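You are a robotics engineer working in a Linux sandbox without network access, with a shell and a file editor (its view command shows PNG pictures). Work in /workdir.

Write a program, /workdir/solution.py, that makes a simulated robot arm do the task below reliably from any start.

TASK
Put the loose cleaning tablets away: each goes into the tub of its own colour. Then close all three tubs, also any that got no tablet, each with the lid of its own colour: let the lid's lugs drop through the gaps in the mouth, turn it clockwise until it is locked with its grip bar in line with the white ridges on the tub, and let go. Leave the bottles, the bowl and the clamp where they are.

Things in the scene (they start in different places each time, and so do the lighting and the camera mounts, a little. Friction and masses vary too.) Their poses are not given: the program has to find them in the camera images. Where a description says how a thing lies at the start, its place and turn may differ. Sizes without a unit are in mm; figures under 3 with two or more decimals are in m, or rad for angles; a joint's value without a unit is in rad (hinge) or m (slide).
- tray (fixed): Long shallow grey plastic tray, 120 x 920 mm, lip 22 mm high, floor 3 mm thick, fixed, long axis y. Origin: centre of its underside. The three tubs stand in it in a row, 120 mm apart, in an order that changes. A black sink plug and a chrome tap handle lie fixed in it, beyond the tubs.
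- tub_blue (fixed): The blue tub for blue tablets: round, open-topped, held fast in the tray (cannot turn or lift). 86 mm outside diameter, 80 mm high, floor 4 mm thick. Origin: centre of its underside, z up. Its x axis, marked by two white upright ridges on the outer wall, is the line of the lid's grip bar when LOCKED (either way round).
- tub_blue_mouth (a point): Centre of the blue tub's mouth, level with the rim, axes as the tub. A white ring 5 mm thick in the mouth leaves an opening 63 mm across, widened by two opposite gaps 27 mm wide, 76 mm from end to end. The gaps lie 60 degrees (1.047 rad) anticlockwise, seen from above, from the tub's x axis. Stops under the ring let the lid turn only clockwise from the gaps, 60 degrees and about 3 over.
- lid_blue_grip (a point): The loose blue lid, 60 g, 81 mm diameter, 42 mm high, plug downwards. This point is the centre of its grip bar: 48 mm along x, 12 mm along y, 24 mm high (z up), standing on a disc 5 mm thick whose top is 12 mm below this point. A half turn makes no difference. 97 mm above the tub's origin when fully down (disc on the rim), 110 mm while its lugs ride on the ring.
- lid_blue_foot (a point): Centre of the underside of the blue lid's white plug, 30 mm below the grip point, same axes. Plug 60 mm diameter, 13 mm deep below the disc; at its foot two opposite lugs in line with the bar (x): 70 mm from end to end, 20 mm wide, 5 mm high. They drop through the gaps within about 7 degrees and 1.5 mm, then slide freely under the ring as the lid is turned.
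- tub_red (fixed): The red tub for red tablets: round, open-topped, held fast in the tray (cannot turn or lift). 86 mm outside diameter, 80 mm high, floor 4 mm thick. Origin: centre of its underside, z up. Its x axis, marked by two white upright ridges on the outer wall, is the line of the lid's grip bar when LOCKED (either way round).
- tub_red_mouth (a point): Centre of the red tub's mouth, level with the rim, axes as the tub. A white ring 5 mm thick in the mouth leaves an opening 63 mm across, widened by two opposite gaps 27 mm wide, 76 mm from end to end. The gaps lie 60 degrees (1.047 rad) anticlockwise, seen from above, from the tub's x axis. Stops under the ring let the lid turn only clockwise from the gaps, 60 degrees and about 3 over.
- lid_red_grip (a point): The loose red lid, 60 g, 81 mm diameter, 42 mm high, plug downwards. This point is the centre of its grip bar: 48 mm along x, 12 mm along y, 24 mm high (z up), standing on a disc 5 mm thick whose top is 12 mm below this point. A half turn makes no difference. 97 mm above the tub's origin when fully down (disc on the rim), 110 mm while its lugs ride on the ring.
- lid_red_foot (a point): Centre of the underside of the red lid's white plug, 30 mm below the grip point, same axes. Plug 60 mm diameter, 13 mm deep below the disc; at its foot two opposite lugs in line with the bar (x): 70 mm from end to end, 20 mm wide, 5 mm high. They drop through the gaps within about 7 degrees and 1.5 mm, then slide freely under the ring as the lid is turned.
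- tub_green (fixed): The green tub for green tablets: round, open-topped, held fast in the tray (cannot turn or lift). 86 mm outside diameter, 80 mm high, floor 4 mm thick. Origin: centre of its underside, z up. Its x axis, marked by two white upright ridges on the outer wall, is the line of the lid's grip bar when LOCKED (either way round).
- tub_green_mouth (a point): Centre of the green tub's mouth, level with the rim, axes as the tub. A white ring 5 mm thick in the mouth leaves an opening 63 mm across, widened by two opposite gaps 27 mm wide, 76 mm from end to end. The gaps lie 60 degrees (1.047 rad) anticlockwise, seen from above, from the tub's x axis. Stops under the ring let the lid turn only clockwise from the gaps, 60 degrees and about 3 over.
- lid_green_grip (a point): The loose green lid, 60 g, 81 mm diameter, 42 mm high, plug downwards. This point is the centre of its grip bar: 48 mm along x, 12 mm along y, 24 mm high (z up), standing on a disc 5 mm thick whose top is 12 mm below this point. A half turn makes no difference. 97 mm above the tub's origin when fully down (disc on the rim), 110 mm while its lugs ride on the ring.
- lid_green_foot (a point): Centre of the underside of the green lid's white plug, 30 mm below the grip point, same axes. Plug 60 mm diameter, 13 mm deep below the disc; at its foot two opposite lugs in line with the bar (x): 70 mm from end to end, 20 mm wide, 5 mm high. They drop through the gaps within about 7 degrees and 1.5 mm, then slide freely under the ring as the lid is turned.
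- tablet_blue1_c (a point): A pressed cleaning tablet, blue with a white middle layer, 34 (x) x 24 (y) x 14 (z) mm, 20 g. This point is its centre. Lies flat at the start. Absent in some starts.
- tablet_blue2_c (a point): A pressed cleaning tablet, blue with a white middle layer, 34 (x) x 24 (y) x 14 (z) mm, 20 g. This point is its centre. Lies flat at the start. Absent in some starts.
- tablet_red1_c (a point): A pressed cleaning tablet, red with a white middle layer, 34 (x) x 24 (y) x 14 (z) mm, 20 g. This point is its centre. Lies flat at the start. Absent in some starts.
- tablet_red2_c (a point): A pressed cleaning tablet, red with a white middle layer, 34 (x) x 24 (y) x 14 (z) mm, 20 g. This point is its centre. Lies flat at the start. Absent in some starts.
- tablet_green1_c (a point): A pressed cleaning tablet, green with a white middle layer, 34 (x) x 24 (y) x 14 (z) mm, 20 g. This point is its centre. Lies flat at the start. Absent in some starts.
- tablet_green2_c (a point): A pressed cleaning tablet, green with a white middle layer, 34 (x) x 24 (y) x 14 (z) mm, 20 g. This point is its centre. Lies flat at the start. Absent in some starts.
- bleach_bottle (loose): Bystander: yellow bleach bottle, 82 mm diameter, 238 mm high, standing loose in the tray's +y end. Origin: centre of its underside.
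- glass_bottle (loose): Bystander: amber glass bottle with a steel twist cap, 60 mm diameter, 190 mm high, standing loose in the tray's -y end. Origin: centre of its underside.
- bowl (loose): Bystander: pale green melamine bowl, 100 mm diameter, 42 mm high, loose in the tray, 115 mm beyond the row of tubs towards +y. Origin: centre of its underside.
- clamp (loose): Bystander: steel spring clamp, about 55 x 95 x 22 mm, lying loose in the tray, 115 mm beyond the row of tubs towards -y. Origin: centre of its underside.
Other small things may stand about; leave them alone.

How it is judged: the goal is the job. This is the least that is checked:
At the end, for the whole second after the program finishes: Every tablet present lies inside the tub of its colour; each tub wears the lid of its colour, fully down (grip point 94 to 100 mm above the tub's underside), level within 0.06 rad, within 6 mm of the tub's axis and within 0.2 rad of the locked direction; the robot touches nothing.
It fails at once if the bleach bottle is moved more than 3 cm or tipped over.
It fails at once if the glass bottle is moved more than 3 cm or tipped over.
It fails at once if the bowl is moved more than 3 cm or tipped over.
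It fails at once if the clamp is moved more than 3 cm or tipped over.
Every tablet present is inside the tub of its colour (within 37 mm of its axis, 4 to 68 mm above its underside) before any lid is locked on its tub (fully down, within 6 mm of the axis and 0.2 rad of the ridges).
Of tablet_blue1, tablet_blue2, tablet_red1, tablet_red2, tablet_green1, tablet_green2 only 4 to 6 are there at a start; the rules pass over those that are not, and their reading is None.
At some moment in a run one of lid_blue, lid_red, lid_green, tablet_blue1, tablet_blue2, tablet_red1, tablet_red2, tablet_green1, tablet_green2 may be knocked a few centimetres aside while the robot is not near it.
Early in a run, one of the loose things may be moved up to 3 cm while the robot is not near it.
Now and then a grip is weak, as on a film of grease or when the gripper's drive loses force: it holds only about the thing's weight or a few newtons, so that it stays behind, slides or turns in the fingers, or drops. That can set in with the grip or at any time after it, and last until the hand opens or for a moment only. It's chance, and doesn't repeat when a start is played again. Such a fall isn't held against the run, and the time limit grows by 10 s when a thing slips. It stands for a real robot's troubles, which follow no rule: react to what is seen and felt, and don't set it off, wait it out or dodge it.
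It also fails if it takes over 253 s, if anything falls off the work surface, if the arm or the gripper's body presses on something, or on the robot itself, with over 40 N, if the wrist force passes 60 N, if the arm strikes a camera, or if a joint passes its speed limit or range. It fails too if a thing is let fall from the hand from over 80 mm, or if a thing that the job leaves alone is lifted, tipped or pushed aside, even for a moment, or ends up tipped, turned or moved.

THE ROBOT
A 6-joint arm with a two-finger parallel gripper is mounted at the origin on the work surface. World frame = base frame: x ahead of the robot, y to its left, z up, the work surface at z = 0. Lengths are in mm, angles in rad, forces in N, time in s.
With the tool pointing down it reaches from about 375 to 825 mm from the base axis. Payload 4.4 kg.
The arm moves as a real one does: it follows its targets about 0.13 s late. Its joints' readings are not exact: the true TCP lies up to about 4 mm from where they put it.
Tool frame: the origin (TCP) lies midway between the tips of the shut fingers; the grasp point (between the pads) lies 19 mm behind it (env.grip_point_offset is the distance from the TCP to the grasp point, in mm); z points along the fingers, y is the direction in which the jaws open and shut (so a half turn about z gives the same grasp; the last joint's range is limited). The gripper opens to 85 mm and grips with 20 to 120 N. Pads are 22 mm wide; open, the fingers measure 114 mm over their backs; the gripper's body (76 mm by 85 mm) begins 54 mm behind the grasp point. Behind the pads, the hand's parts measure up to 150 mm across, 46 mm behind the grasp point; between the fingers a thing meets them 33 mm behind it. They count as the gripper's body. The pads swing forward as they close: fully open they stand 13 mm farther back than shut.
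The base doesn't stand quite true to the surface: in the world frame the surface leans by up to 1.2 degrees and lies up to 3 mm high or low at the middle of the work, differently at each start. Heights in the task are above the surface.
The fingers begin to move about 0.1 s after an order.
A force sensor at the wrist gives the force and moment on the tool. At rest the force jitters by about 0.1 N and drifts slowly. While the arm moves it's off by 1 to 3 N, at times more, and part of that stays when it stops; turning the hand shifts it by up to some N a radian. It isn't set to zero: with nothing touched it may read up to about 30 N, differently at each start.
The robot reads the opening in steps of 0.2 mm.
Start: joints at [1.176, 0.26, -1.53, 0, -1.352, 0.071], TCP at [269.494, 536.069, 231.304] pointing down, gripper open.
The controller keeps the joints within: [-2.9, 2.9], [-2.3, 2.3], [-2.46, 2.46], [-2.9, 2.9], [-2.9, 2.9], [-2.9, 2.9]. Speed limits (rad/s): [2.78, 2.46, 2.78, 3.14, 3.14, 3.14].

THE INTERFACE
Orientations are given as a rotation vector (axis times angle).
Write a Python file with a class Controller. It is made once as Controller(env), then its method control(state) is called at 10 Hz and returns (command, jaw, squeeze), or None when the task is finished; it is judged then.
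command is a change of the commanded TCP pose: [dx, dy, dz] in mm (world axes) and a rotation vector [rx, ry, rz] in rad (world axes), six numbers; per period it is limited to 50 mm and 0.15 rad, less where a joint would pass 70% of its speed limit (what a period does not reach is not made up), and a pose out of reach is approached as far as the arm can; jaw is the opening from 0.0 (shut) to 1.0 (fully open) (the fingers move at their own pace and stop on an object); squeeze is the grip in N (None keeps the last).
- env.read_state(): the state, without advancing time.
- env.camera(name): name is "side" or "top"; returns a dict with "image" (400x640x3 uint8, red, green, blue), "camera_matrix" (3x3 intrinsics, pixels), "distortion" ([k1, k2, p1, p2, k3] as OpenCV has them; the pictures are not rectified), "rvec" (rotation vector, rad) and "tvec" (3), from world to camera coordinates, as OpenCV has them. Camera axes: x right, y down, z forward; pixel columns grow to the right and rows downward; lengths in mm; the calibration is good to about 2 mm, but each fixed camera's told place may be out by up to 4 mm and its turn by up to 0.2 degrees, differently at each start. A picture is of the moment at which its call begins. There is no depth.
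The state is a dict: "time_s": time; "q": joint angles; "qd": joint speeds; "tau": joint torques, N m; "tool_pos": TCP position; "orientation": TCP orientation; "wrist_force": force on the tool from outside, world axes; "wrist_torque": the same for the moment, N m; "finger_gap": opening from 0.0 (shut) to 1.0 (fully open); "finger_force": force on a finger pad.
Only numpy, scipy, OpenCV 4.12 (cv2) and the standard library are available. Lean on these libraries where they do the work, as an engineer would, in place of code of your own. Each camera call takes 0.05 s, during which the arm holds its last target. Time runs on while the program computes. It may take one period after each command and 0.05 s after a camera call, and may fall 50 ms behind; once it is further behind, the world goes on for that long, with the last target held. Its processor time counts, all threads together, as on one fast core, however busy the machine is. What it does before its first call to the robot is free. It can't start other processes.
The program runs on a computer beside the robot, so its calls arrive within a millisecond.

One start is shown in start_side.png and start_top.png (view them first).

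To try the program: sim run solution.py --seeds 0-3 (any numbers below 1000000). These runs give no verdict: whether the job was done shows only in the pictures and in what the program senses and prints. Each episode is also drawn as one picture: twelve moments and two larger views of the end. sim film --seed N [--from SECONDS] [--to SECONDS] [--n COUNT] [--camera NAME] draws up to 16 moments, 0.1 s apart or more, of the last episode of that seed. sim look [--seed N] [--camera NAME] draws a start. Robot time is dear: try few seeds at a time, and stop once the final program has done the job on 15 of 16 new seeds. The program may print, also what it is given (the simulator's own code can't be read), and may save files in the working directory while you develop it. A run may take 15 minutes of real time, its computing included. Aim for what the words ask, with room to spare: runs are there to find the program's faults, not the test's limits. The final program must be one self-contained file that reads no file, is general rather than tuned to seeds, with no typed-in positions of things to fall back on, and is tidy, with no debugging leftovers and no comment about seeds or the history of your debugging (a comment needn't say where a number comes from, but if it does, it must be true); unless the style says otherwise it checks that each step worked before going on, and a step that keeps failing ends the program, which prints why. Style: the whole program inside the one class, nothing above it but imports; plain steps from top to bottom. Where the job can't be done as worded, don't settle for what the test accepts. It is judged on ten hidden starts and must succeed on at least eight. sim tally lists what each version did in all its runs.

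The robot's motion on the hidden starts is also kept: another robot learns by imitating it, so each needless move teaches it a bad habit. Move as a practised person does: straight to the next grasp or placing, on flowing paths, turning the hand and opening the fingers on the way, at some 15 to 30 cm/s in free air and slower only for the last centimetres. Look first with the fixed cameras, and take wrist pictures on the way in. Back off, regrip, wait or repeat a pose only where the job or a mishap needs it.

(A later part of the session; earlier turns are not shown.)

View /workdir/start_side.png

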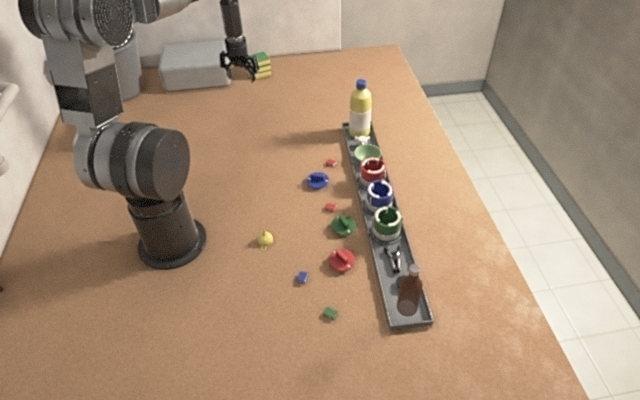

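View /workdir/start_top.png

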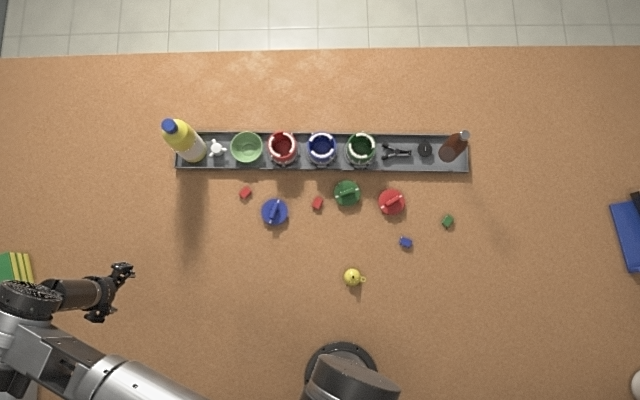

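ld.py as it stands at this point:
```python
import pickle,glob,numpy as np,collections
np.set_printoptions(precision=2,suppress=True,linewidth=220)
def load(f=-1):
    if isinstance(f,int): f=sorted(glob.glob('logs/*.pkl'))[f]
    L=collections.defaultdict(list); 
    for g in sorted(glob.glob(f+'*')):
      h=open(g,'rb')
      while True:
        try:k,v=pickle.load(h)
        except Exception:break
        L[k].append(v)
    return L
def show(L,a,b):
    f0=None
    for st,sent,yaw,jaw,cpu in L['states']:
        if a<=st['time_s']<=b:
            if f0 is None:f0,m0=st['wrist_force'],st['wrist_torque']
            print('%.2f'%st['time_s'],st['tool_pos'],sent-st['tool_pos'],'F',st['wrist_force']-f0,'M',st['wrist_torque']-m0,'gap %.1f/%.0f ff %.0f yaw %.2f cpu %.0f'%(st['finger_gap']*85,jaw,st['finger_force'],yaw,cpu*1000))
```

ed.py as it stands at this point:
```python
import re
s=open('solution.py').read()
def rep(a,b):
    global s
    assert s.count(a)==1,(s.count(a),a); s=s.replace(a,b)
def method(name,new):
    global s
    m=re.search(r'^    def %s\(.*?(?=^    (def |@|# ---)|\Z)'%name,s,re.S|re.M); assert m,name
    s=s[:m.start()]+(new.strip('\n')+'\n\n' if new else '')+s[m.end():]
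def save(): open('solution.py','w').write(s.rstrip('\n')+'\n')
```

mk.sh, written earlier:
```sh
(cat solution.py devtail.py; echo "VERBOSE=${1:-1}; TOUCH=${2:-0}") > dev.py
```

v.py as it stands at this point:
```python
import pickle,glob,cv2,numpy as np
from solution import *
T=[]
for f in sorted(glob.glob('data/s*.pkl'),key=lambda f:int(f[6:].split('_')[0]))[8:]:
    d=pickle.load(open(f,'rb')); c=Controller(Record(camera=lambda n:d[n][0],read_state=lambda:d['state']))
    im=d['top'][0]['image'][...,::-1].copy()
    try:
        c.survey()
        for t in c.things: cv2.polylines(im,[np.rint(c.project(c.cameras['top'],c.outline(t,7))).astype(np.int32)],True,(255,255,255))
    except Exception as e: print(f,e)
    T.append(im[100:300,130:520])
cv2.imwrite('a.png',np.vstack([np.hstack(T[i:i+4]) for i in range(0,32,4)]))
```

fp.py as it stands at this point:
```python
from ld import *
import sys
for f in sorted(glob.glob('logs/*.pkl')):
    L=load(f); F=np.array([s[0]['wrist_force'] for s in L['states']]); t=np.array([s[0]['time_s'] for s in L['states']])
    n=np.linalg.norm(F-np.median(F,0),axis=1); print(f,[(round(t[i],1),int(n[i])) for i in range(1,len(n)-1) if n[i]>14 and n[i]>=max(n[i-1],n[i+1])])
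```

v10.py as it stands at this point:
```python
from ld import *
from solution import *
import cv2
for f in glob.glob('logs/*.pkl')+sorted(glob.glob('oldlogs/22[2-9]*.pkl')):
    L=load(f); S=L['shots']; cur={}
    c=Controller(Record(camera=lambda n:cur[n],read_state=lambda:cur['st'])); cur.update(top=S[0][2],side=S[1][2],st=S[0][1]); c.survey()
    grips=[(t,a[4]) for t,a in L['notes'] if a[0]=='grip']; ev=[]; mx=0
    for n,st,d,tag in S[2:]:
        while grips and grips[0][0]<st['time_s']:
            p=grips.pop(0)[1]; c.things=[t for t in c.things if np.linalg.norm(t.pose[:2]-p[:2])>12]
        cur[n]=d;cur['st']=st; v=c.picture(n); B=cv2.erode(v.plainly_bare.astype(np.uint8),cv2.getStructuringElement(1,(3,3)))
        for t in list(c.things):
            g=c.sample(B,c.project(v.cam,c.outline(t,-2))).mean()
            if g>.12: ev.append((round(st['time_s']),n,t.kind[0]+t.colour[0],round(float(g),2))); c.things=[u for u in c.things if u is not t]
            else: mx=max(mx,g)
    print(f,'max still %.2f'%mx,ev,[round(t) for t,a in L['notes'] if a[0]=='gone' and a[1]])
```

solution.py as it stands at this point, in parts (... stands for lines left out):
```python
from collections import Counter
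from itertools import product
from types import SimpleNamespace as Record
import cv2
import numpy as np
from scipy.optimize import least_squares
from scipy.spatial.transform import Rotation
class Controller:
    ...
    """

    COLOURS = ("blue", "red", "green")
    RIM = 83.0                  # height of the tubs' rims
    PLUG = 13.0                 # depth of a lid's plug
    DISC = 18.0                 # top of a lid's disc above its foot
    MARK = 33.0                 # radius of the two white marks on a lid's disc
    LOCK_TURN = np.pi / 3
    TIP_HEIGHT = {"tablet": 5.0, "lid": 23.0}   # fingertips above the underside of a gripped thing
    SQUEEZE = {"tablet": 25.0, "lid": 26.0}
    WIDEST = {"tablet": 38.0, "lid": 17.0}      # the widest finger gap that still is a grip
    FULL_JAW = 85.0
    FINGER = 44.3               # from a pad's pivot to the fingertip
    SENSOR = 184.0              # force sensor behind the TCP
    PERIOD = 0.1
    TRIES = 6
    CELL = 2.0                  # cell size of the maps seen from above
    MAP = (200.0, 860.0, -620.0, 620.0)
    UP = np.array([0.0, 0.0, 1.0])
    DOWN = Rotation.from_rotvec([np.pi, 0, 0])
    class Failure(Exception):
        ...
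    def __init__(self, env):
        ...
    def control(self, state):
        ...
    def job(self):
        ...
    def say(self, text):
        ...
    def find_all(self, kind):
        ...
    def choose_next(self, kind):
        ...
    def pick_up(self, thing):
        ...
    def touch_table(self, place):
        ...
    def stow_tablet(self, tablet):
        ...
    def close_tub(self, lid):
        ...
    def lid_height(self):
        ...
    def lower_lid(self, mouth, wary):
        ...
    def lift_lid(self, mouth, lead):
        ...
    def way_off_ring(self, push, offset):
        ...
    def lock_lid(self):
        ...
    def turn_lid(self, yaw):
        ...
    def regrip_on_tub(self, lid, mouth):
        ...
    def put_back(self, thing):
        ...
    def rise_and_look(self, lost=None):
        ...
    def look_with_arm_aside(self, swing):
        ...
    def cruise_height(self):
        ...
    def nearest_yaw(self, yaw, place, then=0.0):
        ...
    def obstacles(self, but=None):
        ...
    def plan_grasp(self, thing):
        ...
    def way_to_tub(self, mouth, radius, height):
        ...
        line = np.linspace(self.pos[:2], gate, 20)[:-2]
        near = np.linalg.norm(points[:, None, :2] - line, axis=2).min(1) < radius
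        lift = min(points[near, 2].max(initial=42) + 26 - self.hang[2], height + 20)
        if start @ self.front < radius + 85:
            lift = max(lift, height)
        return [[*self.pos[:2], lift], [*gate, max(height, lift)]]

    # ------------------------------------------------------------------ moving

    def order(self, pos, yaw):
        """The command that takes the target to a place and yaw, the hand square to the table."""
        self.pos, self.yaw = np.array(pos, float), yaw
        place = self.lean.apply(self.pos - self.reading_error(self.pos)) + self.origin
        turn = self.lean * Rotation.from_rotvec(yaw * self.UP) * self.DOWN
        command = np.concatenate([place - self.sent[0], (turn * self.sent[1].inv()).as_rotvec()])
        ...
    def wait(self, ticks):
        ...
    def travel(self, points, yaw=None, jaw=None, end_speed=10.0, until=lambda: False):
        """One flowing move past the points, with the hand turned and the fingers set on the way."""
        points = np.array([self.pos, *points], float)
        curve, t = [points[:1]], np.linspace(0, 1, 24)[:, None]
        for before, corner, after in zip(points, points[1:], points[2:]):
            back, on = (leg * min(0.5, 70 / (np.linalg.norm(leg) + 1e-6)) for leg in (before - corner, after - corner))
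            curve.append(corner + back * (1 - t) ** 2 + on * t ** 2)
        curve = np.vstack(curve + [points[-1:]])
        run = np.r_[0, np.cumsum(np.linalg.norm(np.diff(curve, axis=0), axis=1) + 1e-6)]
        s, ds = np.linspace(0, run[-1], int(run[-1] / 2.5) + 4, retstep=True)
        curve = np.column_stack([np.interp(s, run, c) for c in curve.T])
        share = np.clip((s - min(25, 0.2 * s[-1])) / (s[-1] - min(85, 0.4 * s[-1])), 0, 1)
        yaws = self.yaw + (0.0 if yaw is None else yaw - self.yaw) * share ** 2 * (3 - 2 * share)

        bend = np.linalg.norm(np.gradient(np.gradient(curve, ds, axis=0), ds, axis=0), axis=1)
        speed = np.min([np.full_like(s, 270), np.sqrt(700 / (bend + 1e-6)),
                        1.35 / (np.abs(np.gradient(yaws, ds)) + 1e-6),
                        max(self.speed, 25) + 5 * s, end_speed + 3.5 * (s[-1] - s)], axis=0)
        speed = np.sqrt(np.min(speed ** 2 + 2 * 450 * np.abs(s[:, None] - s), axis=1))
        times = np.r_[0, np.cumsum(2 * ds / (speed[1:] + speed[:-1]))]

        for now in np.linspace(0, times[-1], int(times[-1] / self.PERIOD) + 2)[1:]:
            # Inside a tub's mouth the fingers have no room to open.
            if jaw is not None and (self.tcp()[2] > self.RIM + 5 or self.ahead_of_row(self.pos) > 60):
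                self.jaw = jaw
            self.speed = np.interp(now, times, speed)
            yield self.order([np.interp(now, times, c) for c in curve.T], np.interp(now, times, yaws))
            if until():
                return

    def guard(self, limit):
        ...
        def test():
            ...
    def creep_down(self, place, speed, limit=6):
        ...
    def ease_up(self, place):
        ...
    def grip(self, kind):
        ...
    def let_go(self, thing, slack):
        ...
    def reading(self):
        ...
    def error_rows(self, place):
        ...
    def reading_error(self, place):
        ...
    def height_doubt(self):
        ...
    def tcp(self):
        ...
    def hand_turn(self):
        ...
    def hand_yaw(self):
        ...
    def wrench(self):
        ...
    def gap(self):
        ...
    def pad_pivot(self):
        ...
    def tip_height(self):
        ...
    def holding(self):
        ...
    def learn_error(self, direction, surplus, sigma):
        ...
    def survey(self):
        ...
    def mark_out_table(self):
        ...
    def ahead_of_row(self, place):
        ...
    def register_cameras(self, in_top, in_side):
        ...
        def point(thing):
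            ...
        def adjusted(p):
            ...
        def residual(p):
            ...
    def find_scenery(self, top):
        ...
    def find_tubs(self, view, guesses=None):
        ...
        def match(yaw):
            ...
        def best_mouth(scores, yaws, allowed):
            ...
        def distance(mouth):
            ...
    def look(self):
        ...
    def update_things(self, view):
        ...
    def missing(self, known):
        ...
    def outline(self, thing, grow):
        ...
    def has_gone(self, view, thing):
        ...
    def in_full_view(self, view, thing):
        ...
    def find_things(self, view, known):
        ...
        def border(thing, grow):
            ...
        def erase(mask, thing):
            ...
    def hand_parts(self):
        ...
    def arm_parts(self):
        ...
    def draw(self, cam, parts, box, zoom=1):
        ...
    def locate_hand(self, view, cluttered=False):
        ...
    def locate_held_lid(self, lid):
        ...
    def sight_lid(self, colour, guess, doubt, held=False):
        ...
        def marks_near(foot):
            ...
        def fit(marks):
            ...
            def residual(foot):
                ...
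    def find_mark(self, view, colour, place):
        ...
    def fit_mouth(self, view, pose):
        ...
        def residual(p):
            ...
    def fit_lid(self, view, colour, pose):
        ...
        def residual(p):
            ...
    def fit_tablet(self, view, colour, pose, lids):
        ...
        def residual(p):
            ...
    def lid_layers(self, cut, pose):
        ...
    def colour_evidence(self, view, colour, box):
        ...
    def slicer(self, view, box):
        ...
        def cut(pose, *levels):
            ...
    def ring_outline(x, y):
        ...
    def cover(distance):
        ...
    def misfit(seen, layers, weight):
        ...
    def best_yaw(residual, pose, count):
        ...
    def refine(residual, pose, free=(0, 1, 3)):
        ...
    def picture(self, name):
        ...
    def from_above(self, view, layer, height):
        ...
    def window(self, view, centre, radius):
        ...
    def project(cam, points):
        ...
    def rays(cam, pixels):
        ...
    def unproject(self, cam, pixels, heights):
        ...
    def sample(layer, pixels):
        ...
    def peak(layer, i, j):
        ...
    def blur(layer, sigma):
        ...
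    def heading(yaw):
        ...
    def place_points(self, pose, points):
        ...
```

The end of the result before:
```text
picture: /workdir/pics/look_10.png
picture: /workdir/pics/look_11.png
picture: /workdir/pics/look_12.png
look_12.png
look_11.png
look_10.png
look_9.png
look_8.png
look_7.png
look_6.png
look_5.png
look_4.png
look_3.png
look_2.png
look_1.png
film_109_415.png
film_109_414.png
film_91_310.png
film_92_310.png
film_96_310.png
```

```bash
cd /workdir && cat > by.py <<'E'
import cv2,glob,numpy as np
T=[]
for k,s in enumerate(range(300,312)):
    a=cv2.imread('pics/look_%d.png'%(k+1)); f=[g for g in glob.glob('pics/film_*_%d.png'%s) if int(g.split('_')[1])<=91][0]
    e=cv2.imread(f)[675:1125,:600]
    if k==0: print(a.shape,cv2.imread(f).shape)
    a=cv2.resize(a,(600,450),interpolation=cv2.INTER_AREA)
    d=np.clip(128+3*(cv2.blur(e,(2,2)).astype(int)-cv2.blur(a,(2,2))),0,255).astype(np.uint8)[110:350,70:510].copy(); cv2.putText(d,str(s),(5,20),0,.7,(0,255,255),2); T.append(d)
cv2.imwrite('a.png',np.vstack([np.hstack(T[i:i+3]) for i in range(0,12,3)]))
E
python3 by.py; md5sum solution.py
```

View /workdir/a.png

View /workdir/pics/film_91_310.png

```text
(400, 640, 3) (1125, 1200, 3)
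8c96f6a729d98d40a250d4134069f1c7  solution.py
```

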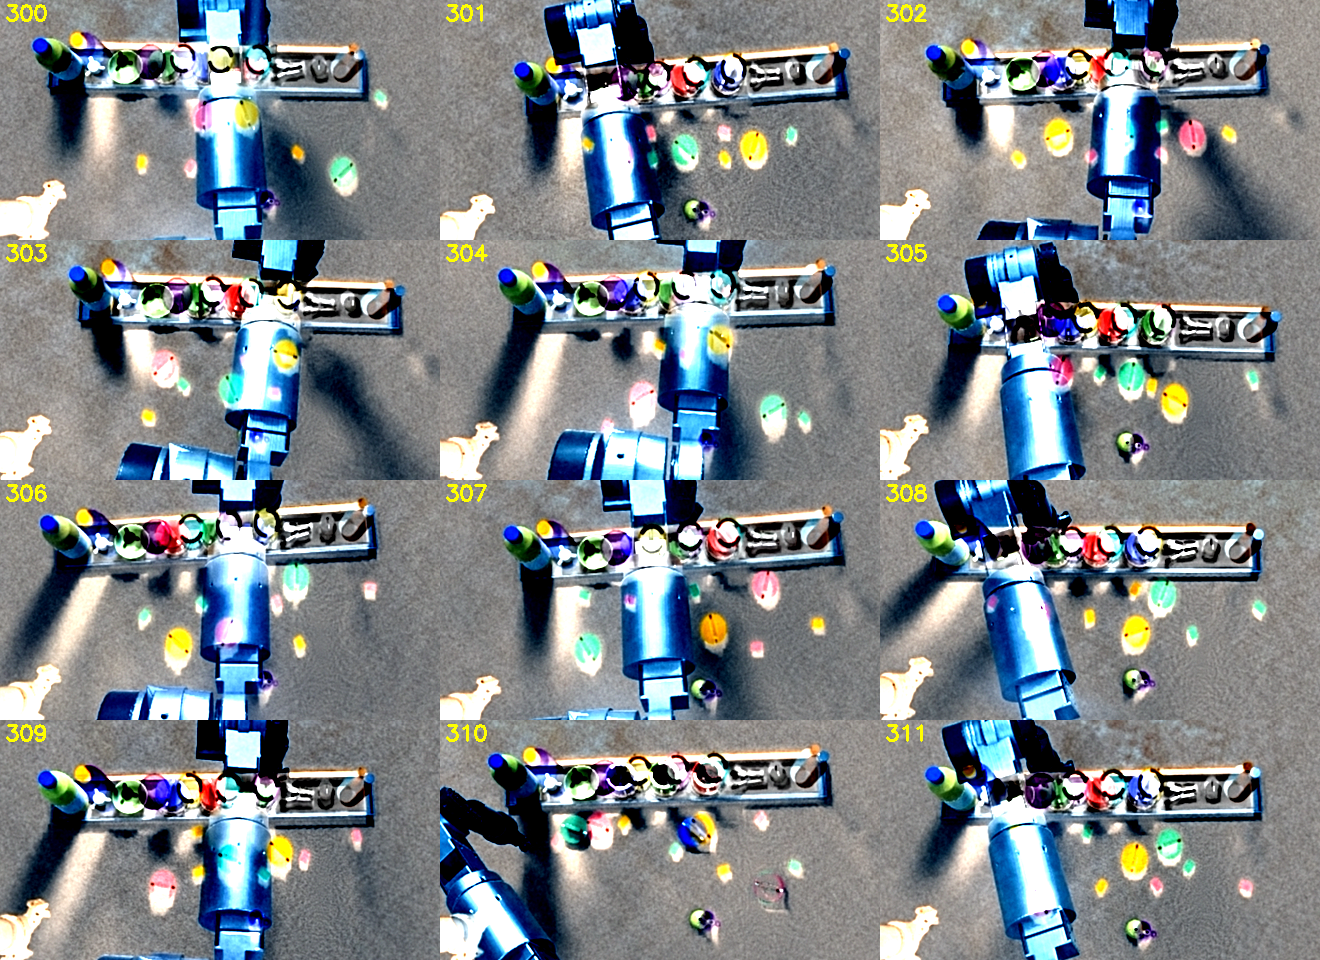

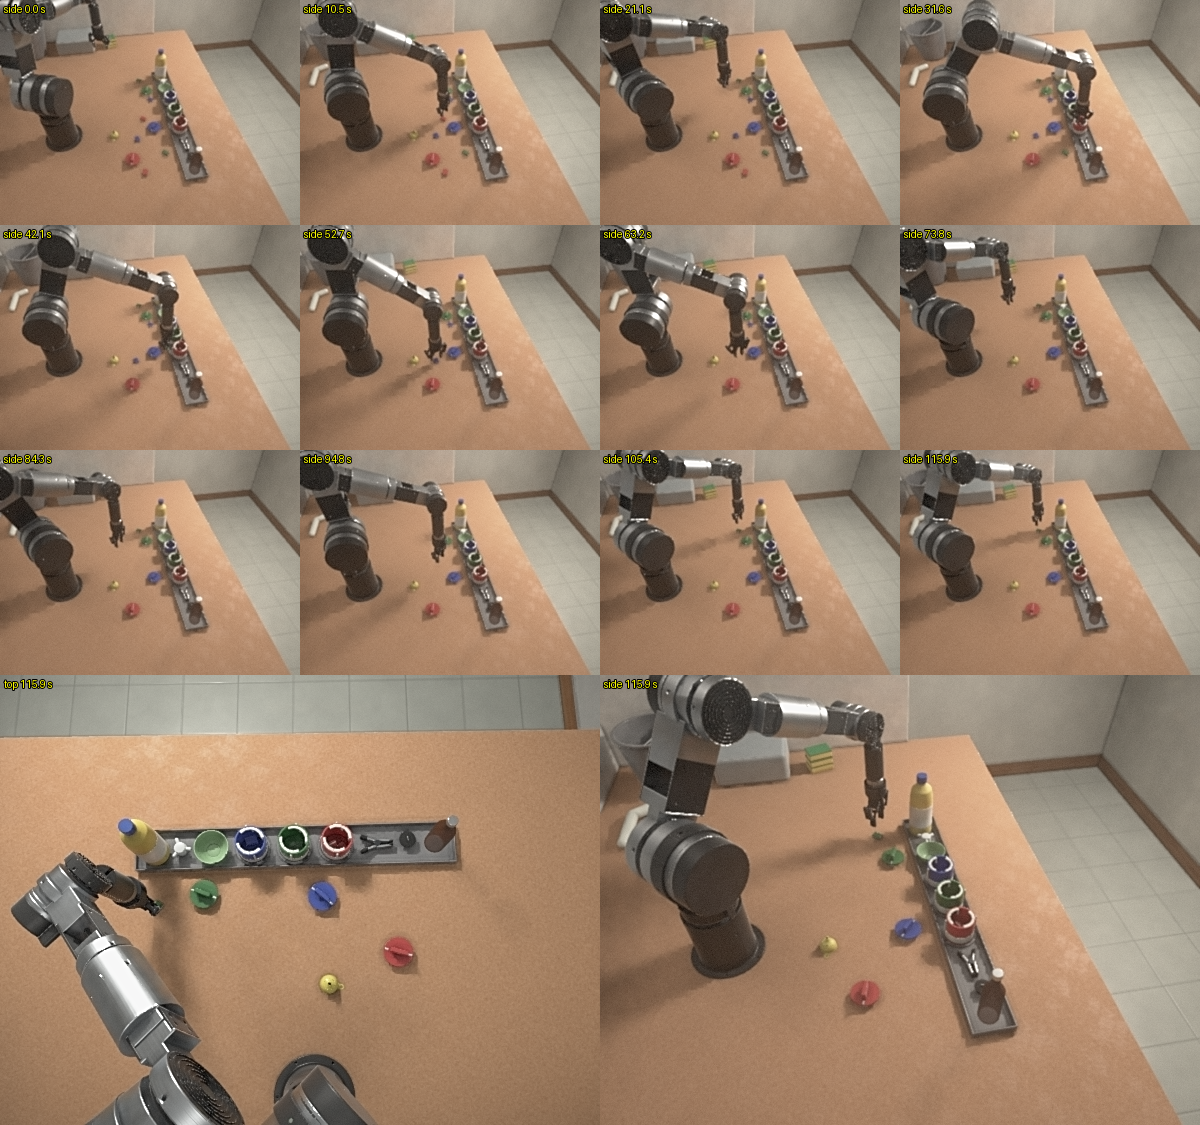

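```bash
cd /workdir && sed -i 's/a=cv2.resize(a,(600,450),interpolation=cv2.INTER_AREA)/a=cv2.resize(a,(720,450),interpolation=cv2.INTER_CUBIC)[:,60:660]/' by.py && python3 by.py
```

View /workdir/a.png

```text
(400, 640, 3) (1125, 1200, 3)
```

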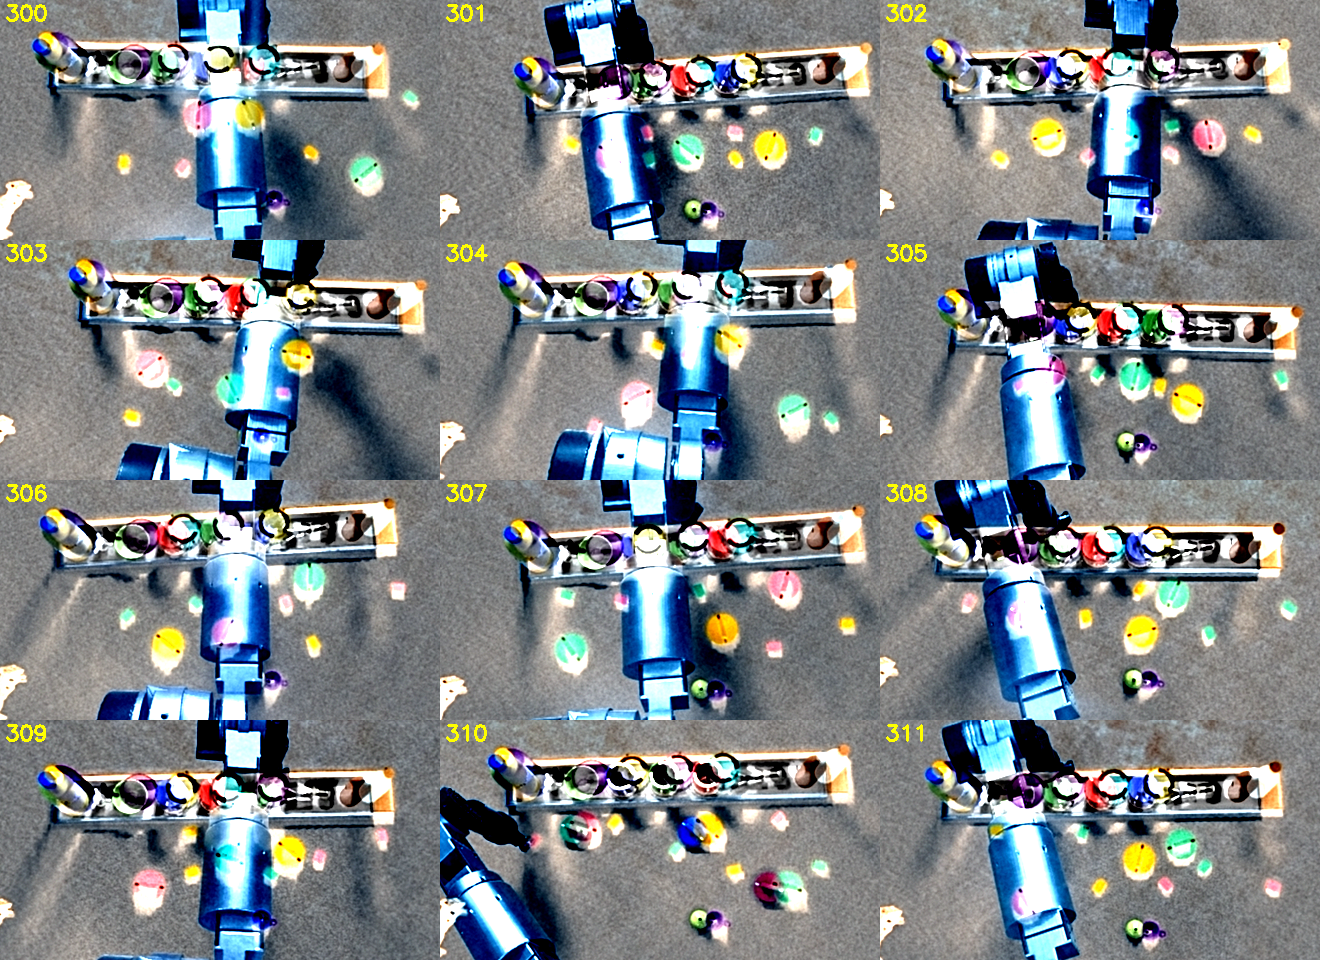

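```bash
cd /workdir && for s in 300 301 302 303 304 305 306 307 308 309 311; do sim film --seed $s --n 2 --camera top; done > films.txt 2>&1; cat films.txt; python3 - <<'E'
import cv2,re,numpy as np
T=[]
for f in re.findall(r'/workdir/\S+png',open('films.txt').read()):
    im=cv2.imread(f); h,w=im.shape[:2]
    if not T: print(im.shape)
    tw=w//2 if w<4*h else w//4
    a,e=im[:,:tw],im[:,tw:2*tw]
    d=np.clip(128+3*(cv2.blur(e,(2,2)).astype(int)-cv2.blur(a,(2,2))),0,255).astype(np.uint8)[int(.24*h):int(.78*h),int(.1*tw):int(.88*tw)]
    d=cv2.resize(d,(560,290)); cv2.putText(d,f[-7:-4],(5,20),0,.7,(0,255,255),2); T.append(d)
T.append(T[0]*0)
cv2.imwrite('a.png',np.vstack([np.hstack(T[i:i+3]) for i in range(0,12,3)]))
E
```

View /workdir/a.png

```text
picture: /workdir/pics/part_2_300.png
picture: /workdir/pics/part_3_301.png
picture: /workdir/pics/part_4_302.png
picture: /workdir/pics/part_5_303.png
picture: /workdir/pics/part_6_304.png
picture: /workdir/pics/part_7_305.png
picture: /workdir/pics/part_8_306.png
picture: /workdir/pics/part_9_307.png
picture: /workdir/pics/part_10_308.png
picture: /workdir/pics/part_11_309.png
picture: /workdir/pics/part_12_311.png
(450, 1200, 3)
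```

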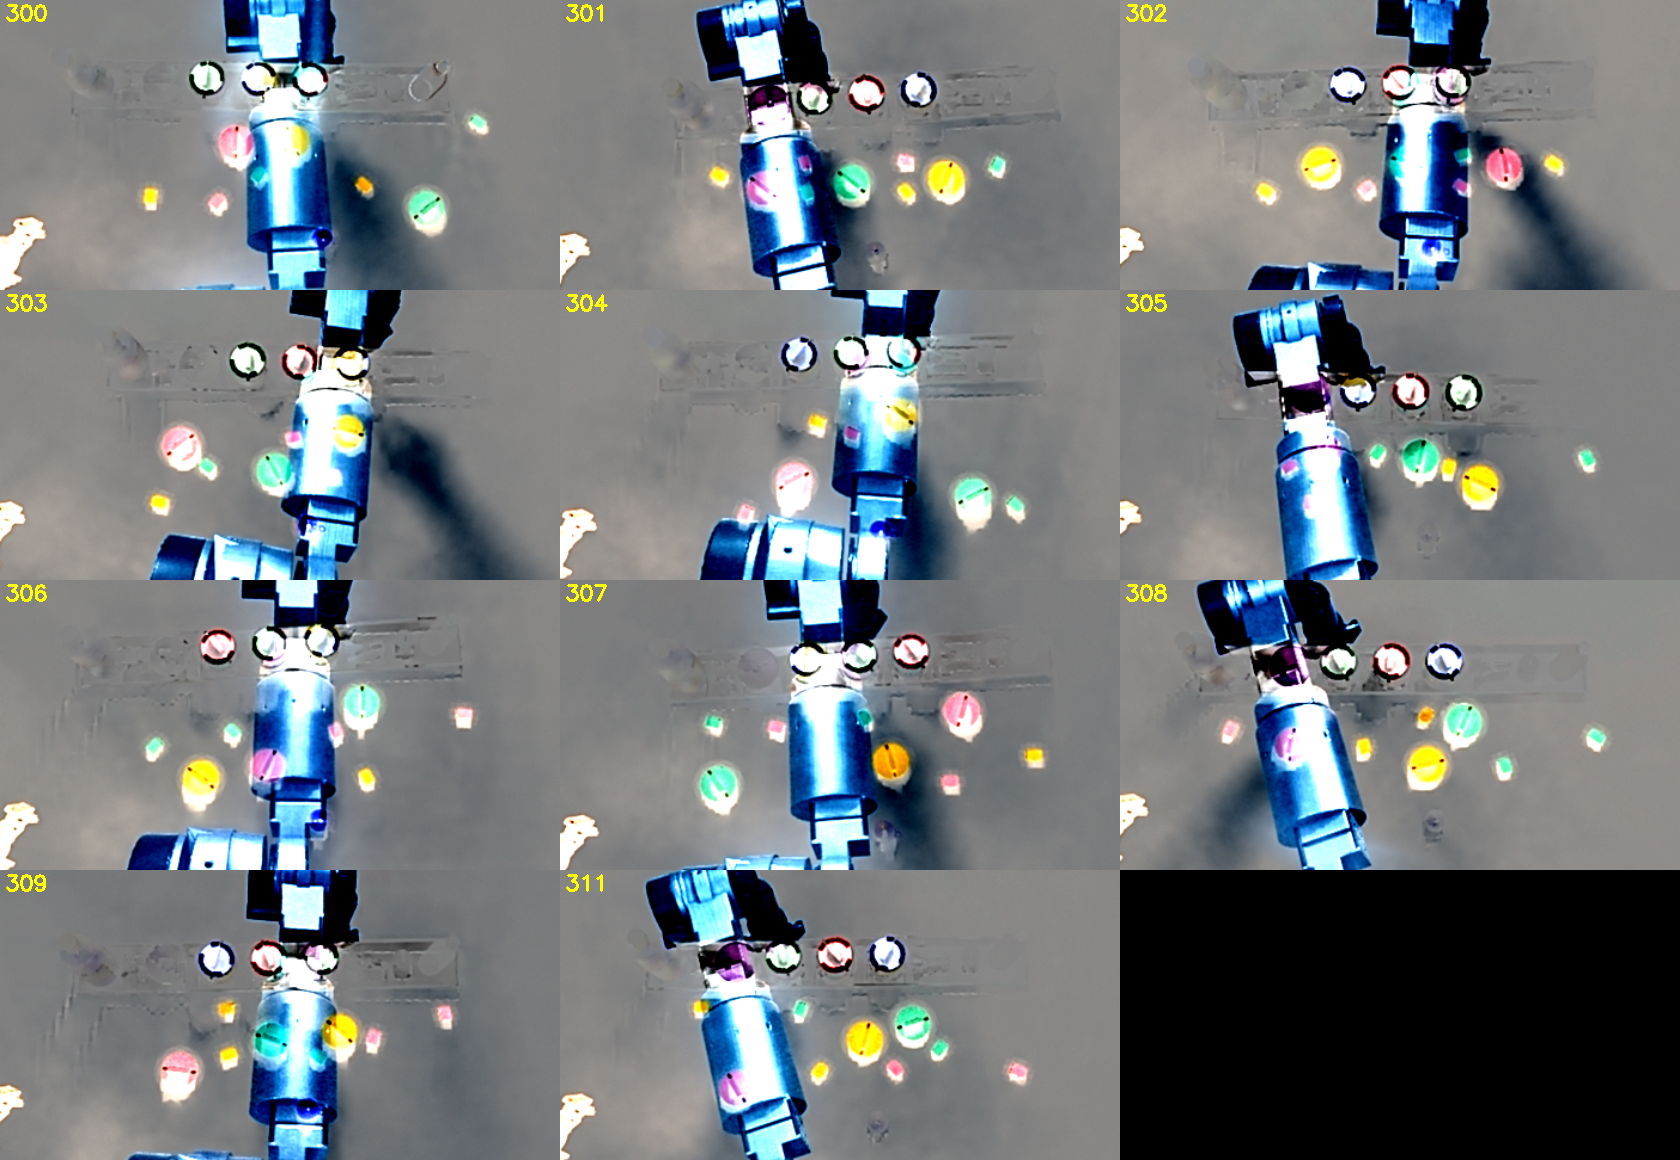

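```bash
cd /workdir && sim film --seed 300 --from 0 --to 45 --n 16 --camera top; sh mk.sh 1 0; mv logs/* oldlogs/; cat dev.py > short.py; cat >> short.py <<'E'

Dev = Controller
class Controller(Dev):
    def pick_up(s, t):
        if t.kind == 'lid': raise s.Failure('tablets only')
        return Dev.pick_up(s, t)
E
sim run short.py --seeds 300 | grep -E "pick|survey|seed"; sim tally | tail -2; cat > bo.py <<'E'
from ld import *
from solution import *
L=load(-1); S=L['shots']; cur={}
c=Controller(Record(camera=lambda n:cur[n],read_state=lambda:cur['st'])); cur.update(top=S[0][2],side=S[1][2],st=S[0][1]); c.survey()
print(c.row,c.along); f0=np.median([s[0]['wrist_force'] for s in L['states']],0)
for st,sent,yaw,jaw,cpu in L['states']:
    c.state=st; p=c.tcp(); a=(p[:2]-c.row)@c.along
    if a<-330: print('%.1f aside %.0f ahead %.0f z %.0f yaw %.2f gap %.0f'%(st['time_s'],a,c.ahead_of_row(p),p[2],yaw,c.gap()),st['wrist_force']-f0)
E
python3 bo.py
```

```text
picture: /workdir/pics/part_13_300.png
seed 300: ran (40.29 s, 1.04 s of it while the program computed)
    0.1 survey [('lb', [528.0, 25.0]), ('tb', [401.0, 365.0]), ('tb', [421.0, -144.0]), ('lr', [364.0, -289.0]), ('tr', [569.0, -426.0]), ('tr', [448.0, 106.0]), ('lg', [526.0, 160.0]), ('tg', [386.0, 205.0])]
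    0.1 pick tablet blue [400.97 365.28   0.    -0.07] room 12 open 48
    10.2 pick tablet red [448.02 106.33   0.     2.49] room 12 open 48
    16.4 pick tablet blue [ 421.38 -144.05    0.      0.89] room 12 open 48
    23.4 pick tablet green [386.27 204.53   0.     2.45] room 12 open 48
    30.2 pick tablet red [ 569.47 -425.61    0.      0.94] room 11 open 48
seed 300 drawn, picture: /workdir/pics/film_110_300.png
version 20, solution.py as it stands: 17 runs, on seeds 310,400-415; peak wrist force 34 N, highest fall 42 mm, largest shift of a thing to be left alone 0 mm
version 21, short.py: 1 runs, on seeds 300; peak wrist force 18 N, highest fall 34 mm, largest shift of a thing to be left alone 2 mm
[666.14 102.48] [0.03 1.  ]
32.6 aside -338 ahead 61 z 118 yaw 1.15 gap 48 [-0.6   0.36 -0.85]
32.7 aside -364 ahead 65 z 117 yaw 1.09 gap 48 [ 1.04  0.34 -0.42]
32.8 aside -390 ahead 68 z 117 yaw 1.04 gap 48 [ 1.86  0.97 -0.7 ]
32.9 aside -417 ahead 72 z 117 yaw 1.00 gap 48 [-1.13 -0.47  0.8 ]
33.0 aside -443 ahead 75 z 118 yaw 0.97 gap 48 [1.87 0.35 1.03]
33.1 aside -469 ahead 78 z 117 yaw 0.96 gap 48 [ 0.64  0.03 -0.18]
33.2 aside -493 ahead 80 z 113 yaw 0.95 gap 48 [ 0.31 -0.69  0.19]
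33.3 aside -510 ahead 82 z 105 yaw 0.94 gap 48 [ 0.49 -1.1   0.82]
33.4 aside -521 ahead 82 z 90 yaw 0.94 gap 48 [ 0.78 -0.43  1.33]
33.6 aside -527 ahead 83 z 64 yaw 0.94 gap 48 [-0.03 -0.2  -0.31]
33.7 aside -529 ahead 80 z 54 yaw 0.94 gap 48 [ 0.12 -0.19 -0.37]
33.8 aside -531 ahead 77 z 44 yaw 0.94 gap 48 [ 0.48 -0.79  0.17]
33.9 aside -530 ahead 78 z 33 yaw 0.94 gap 48 [ 0.25 -0.23  0.32]
34.0 aside -529 ahead 80 z 23 yaw 0.94 gap 48 [0.69 0.62 0.22]
34.1 aside -529 ahead 81 z 16 yaw 0.94 gap 48 [ 0.14 -0.28  0.28]
34.2 aside -529 ahead 81 z 12 yaw 0.94 gap 48 [-0.04 -0.12  0.19]
34.3 aside -529 ahead 80 z 9 yaw 0.94 gap 48 [-0.16 -0.58  0.44]
34.4 aside -529 ahead 80 z 8 yaw 0.94 gap 48 [ 0.32 -0.24  0.52]
34.5 aside -529 ahead 80 z 6 yaw 0.94 gap 48 [ 0.35 -0.28  0.04]
34.6 aside -528 ahead 80 z 5 yaw 0.94 gap 48 [-0.   -0.23  0.24]
34.7 aside -528 ahead 80 z 5 yaw 0.94 gap 35 [ 0.24 -0.29  0.01]
34.8 aside -528 ahead 80 z 5 yaw 0.94 gap 23 [-0.65  0.24  8.71]
34.9 aside -528 ahead 80 z 5 yaw 0.94 gap 23 [-1.8  -2.55 10.08]
35.0 aside -528 ahead 80 z 5 yaw 0.94 gap 23 [-1.94 -2.63 10.24]
35.1 aside -528 ahead 81 z 6 yaw 0.94 gap 23 [ 0.26 -0.37 -0.21]
35.2 aside -526 ahead 83 z 12 yaw 0.94 gap 23 [ 0.32 -0.21 -0.69]
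35.3 aside -525 ahead 85 z 25 yaw 0.94 gap 23 [-0.19 -1.57 -0.07]
35.4 aside -525 ahead 85 z 43 yaw 0.94 gap 23 [-0.53  0.33  0.54]
35.5 aside -524 ahead 81 z 66 yaw 0.94 gap 23 [-0.07  0.34  1.05]
35.6 aside -520 ahead 77 z 87 yaw 0.94 gap 23 [-0.21 -0.95  1.73]
35.7 aside -511 ahead 73 z 103 yaw 0.94 gap 23 [ 0.35 -1.04  1.96]
35.8 aside -492 ahead 73 z 109 yaw 0.94 gap 23 [ 1.42 -2.63  0.35]
35.9 aside -467 ahead 75 z 111 yaw 0.94 gap 23 [ 2.03 -0.08 -0.34]
36.0 aside -440 ahead 76 z 112 yaw 0.94 gap 23 [-0.16 -0.49  0.14]
36.1 aside -413 ahead 76 z 112 yaw 0.94 gap 23 [0.64 0.59 1.27]
36.2 aside -386 ahead 75 z 113 yaw 0.94 gap 23 [ 0.14 -0.57 -0.57]
36.3 aside -359 ahead 75 z 113 yaw 0.94 gap 23 [-0.47  0.46 -1.01]
36.4 aside -333 ahead 74 z 112 yaw 0.94 gap 23 [ 0.7  -0.47  0.31]
```

```bash
cd /workdir && cp solution.py sol_e.py && cat > e22.py <<'E'
from ed import *
rep('''        points = np.array([self.pos, *points], float)
''','''        points = self.round_bottles(np.array([self.pos, *points], float))
''')
rep('''    # ------------------------------------------------------------------ moving
''','''    def round_bottles(self, points):
        """The points, with a bow to the front in any leg that would take the hand close past a bottle."""
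        way = [points[0]]
        for start, end in zip(points, points[1:]):
            leg = np.linspace(start, end, 60)
            aside, ahead = np.abs((leg[:, :2] - self.row) @ self.along), self.ahead_of_row(leg)
            k = np.argmin(np.abs(aside - min(aside.max() - 60, self.BOTTLE)))
            if np.hypot(aside - self.BOTTLE, ahead).min() < 135 and np.ptp(aside) > 90 and ahead[k] < 145:
                way.append([*(leg[k, :2] + (155 - ahead[k]) * self.front), leg[:, 2].max()])
            way.append(end)
        return np.array(way)

    # ------------------------------------------------------------------ moving
''')
rep('''    LOCK_TURN =''','''    BOTTLE = 420.0              # the bottles' distance along the tray from the middle tub
    LOCK_TURN =''')
save()
E
python3 e22.py; awk 'length>120{print FILENAME": "FNR}' solution.py; cat > cl.py <<'E'
from ld import *
import cv2, solution, sol_e
from solution import Record
D=[(lambda d:(d['top'][0],d['side'][0],d['state']))(pickle.load(open(f,'rb'))) for f in sorted(glob.glob('data/s*.pkl'))]
seen=set()
for f in glob.glob('logs/*.pkl')+glob.glob('oldlogs/22[2-9]*.pkl'):
    S=load(f)['shots']; k=tuple(np.round(S[0][2]['tvec'],2))
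    if k not in seen: seen.add(k); D.append((S[0][2],S[1][2],S[0][1]))
T=[];n=0
for top,side,st in D:
    d=dict(top=top,side=side); C=[]
    for M in (sol_e,solution):
        c=M.Controller(Record(camera=lambda n:d[n],read_state=lambda:st)); c.survey(); C.append(c)
    im=top['image'][...,::-1].copy()
    for sg in(1,-1):
        for z in (3,190 if sg<0 else 238): cv2.circle(im,tuple(np.rint(c.project(c.cameras['top'],[*(c.row+sg*420*c.along),z])).astype(int)),2,(0,0,255),-1)
    hit=False
    for i,t in enumerate(C[1].things):
        R=[]
        for c in C:
            t=c.things[i]; g=c.plan_grasp(t); best=[]
            for m in c.tubs.values():
                c.pos=m[:3]-[0,0,18]; c.yaw=0.; c.speed=0; P=[]
                for _ in c.travel([[*c.pos[:2],115],[*g.place[:2],115],g.place],g.yaw): P.append(c.pos)
                c.hang=np.array([0,0,-5.]); c.speed=0
                for _ in c.travel(c.way_to_tub(m,25,107)+[m[:3]+28*c.UP,m[:3]]): P.append(c.pos)
                P=np.array(P); dist=np.hypot(np.abs((P[:,:2]-c.row)@c.along)-420,c.ahead_of_row(P)); best.append(dist.min())
            R.append(min(best))
        n+=1
        if R[0]<135:
            hit=True; print(t.kind,'aside %.0f ahead %.0f own %.0f room %.0f  before %.0f after %.0f'%((t.pose[:2]-c.row)@c.along,c.ahead_of_row(t.pose),np.hypot(abs((t.pose[:2]-c.row)@c.along)-420,c.ahead_of_row(t.pose)),g.room,*R))
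            cv2.polylines(im,[np.rint(c.project(c.cameras['top'],P*[1,1,0])).astype(np.int32)],False,(255,255,255))
    if hit: T.append(im[90:290,120:540])
print(n,len(D)); T=(T+[T[0]*0]*16)[:16]
cv2.imwrite('a.png',np.vstack([np.hstack(T[i:i+4]) for i in range(0,16,4)]))
E
python3 cl.py
```

View /workdir/a.png

```text
tablet aside -514 ahead 154 own 181 room 12  before 110 after 136
tablet aside -421 ahead 145 own 145 room 12  before 131 after 137
tablet aside 423 ahead 133 own 133 room 12  before 120 after 133
tablet aside 383 ahead 115 own 121 room 12  before 120 after 121
tablet aside -477 ahead 146 own 157 room 12  before 113 after 137
tablet aside -531 ahead 80 own 137 room 11  before 57 after 128
tablet aside -485 ahead 148 own 162 room 12  before 113 after 135
tablet aside -448 ahead 150 own 153 room 12  before 125 after 138
450 56
```

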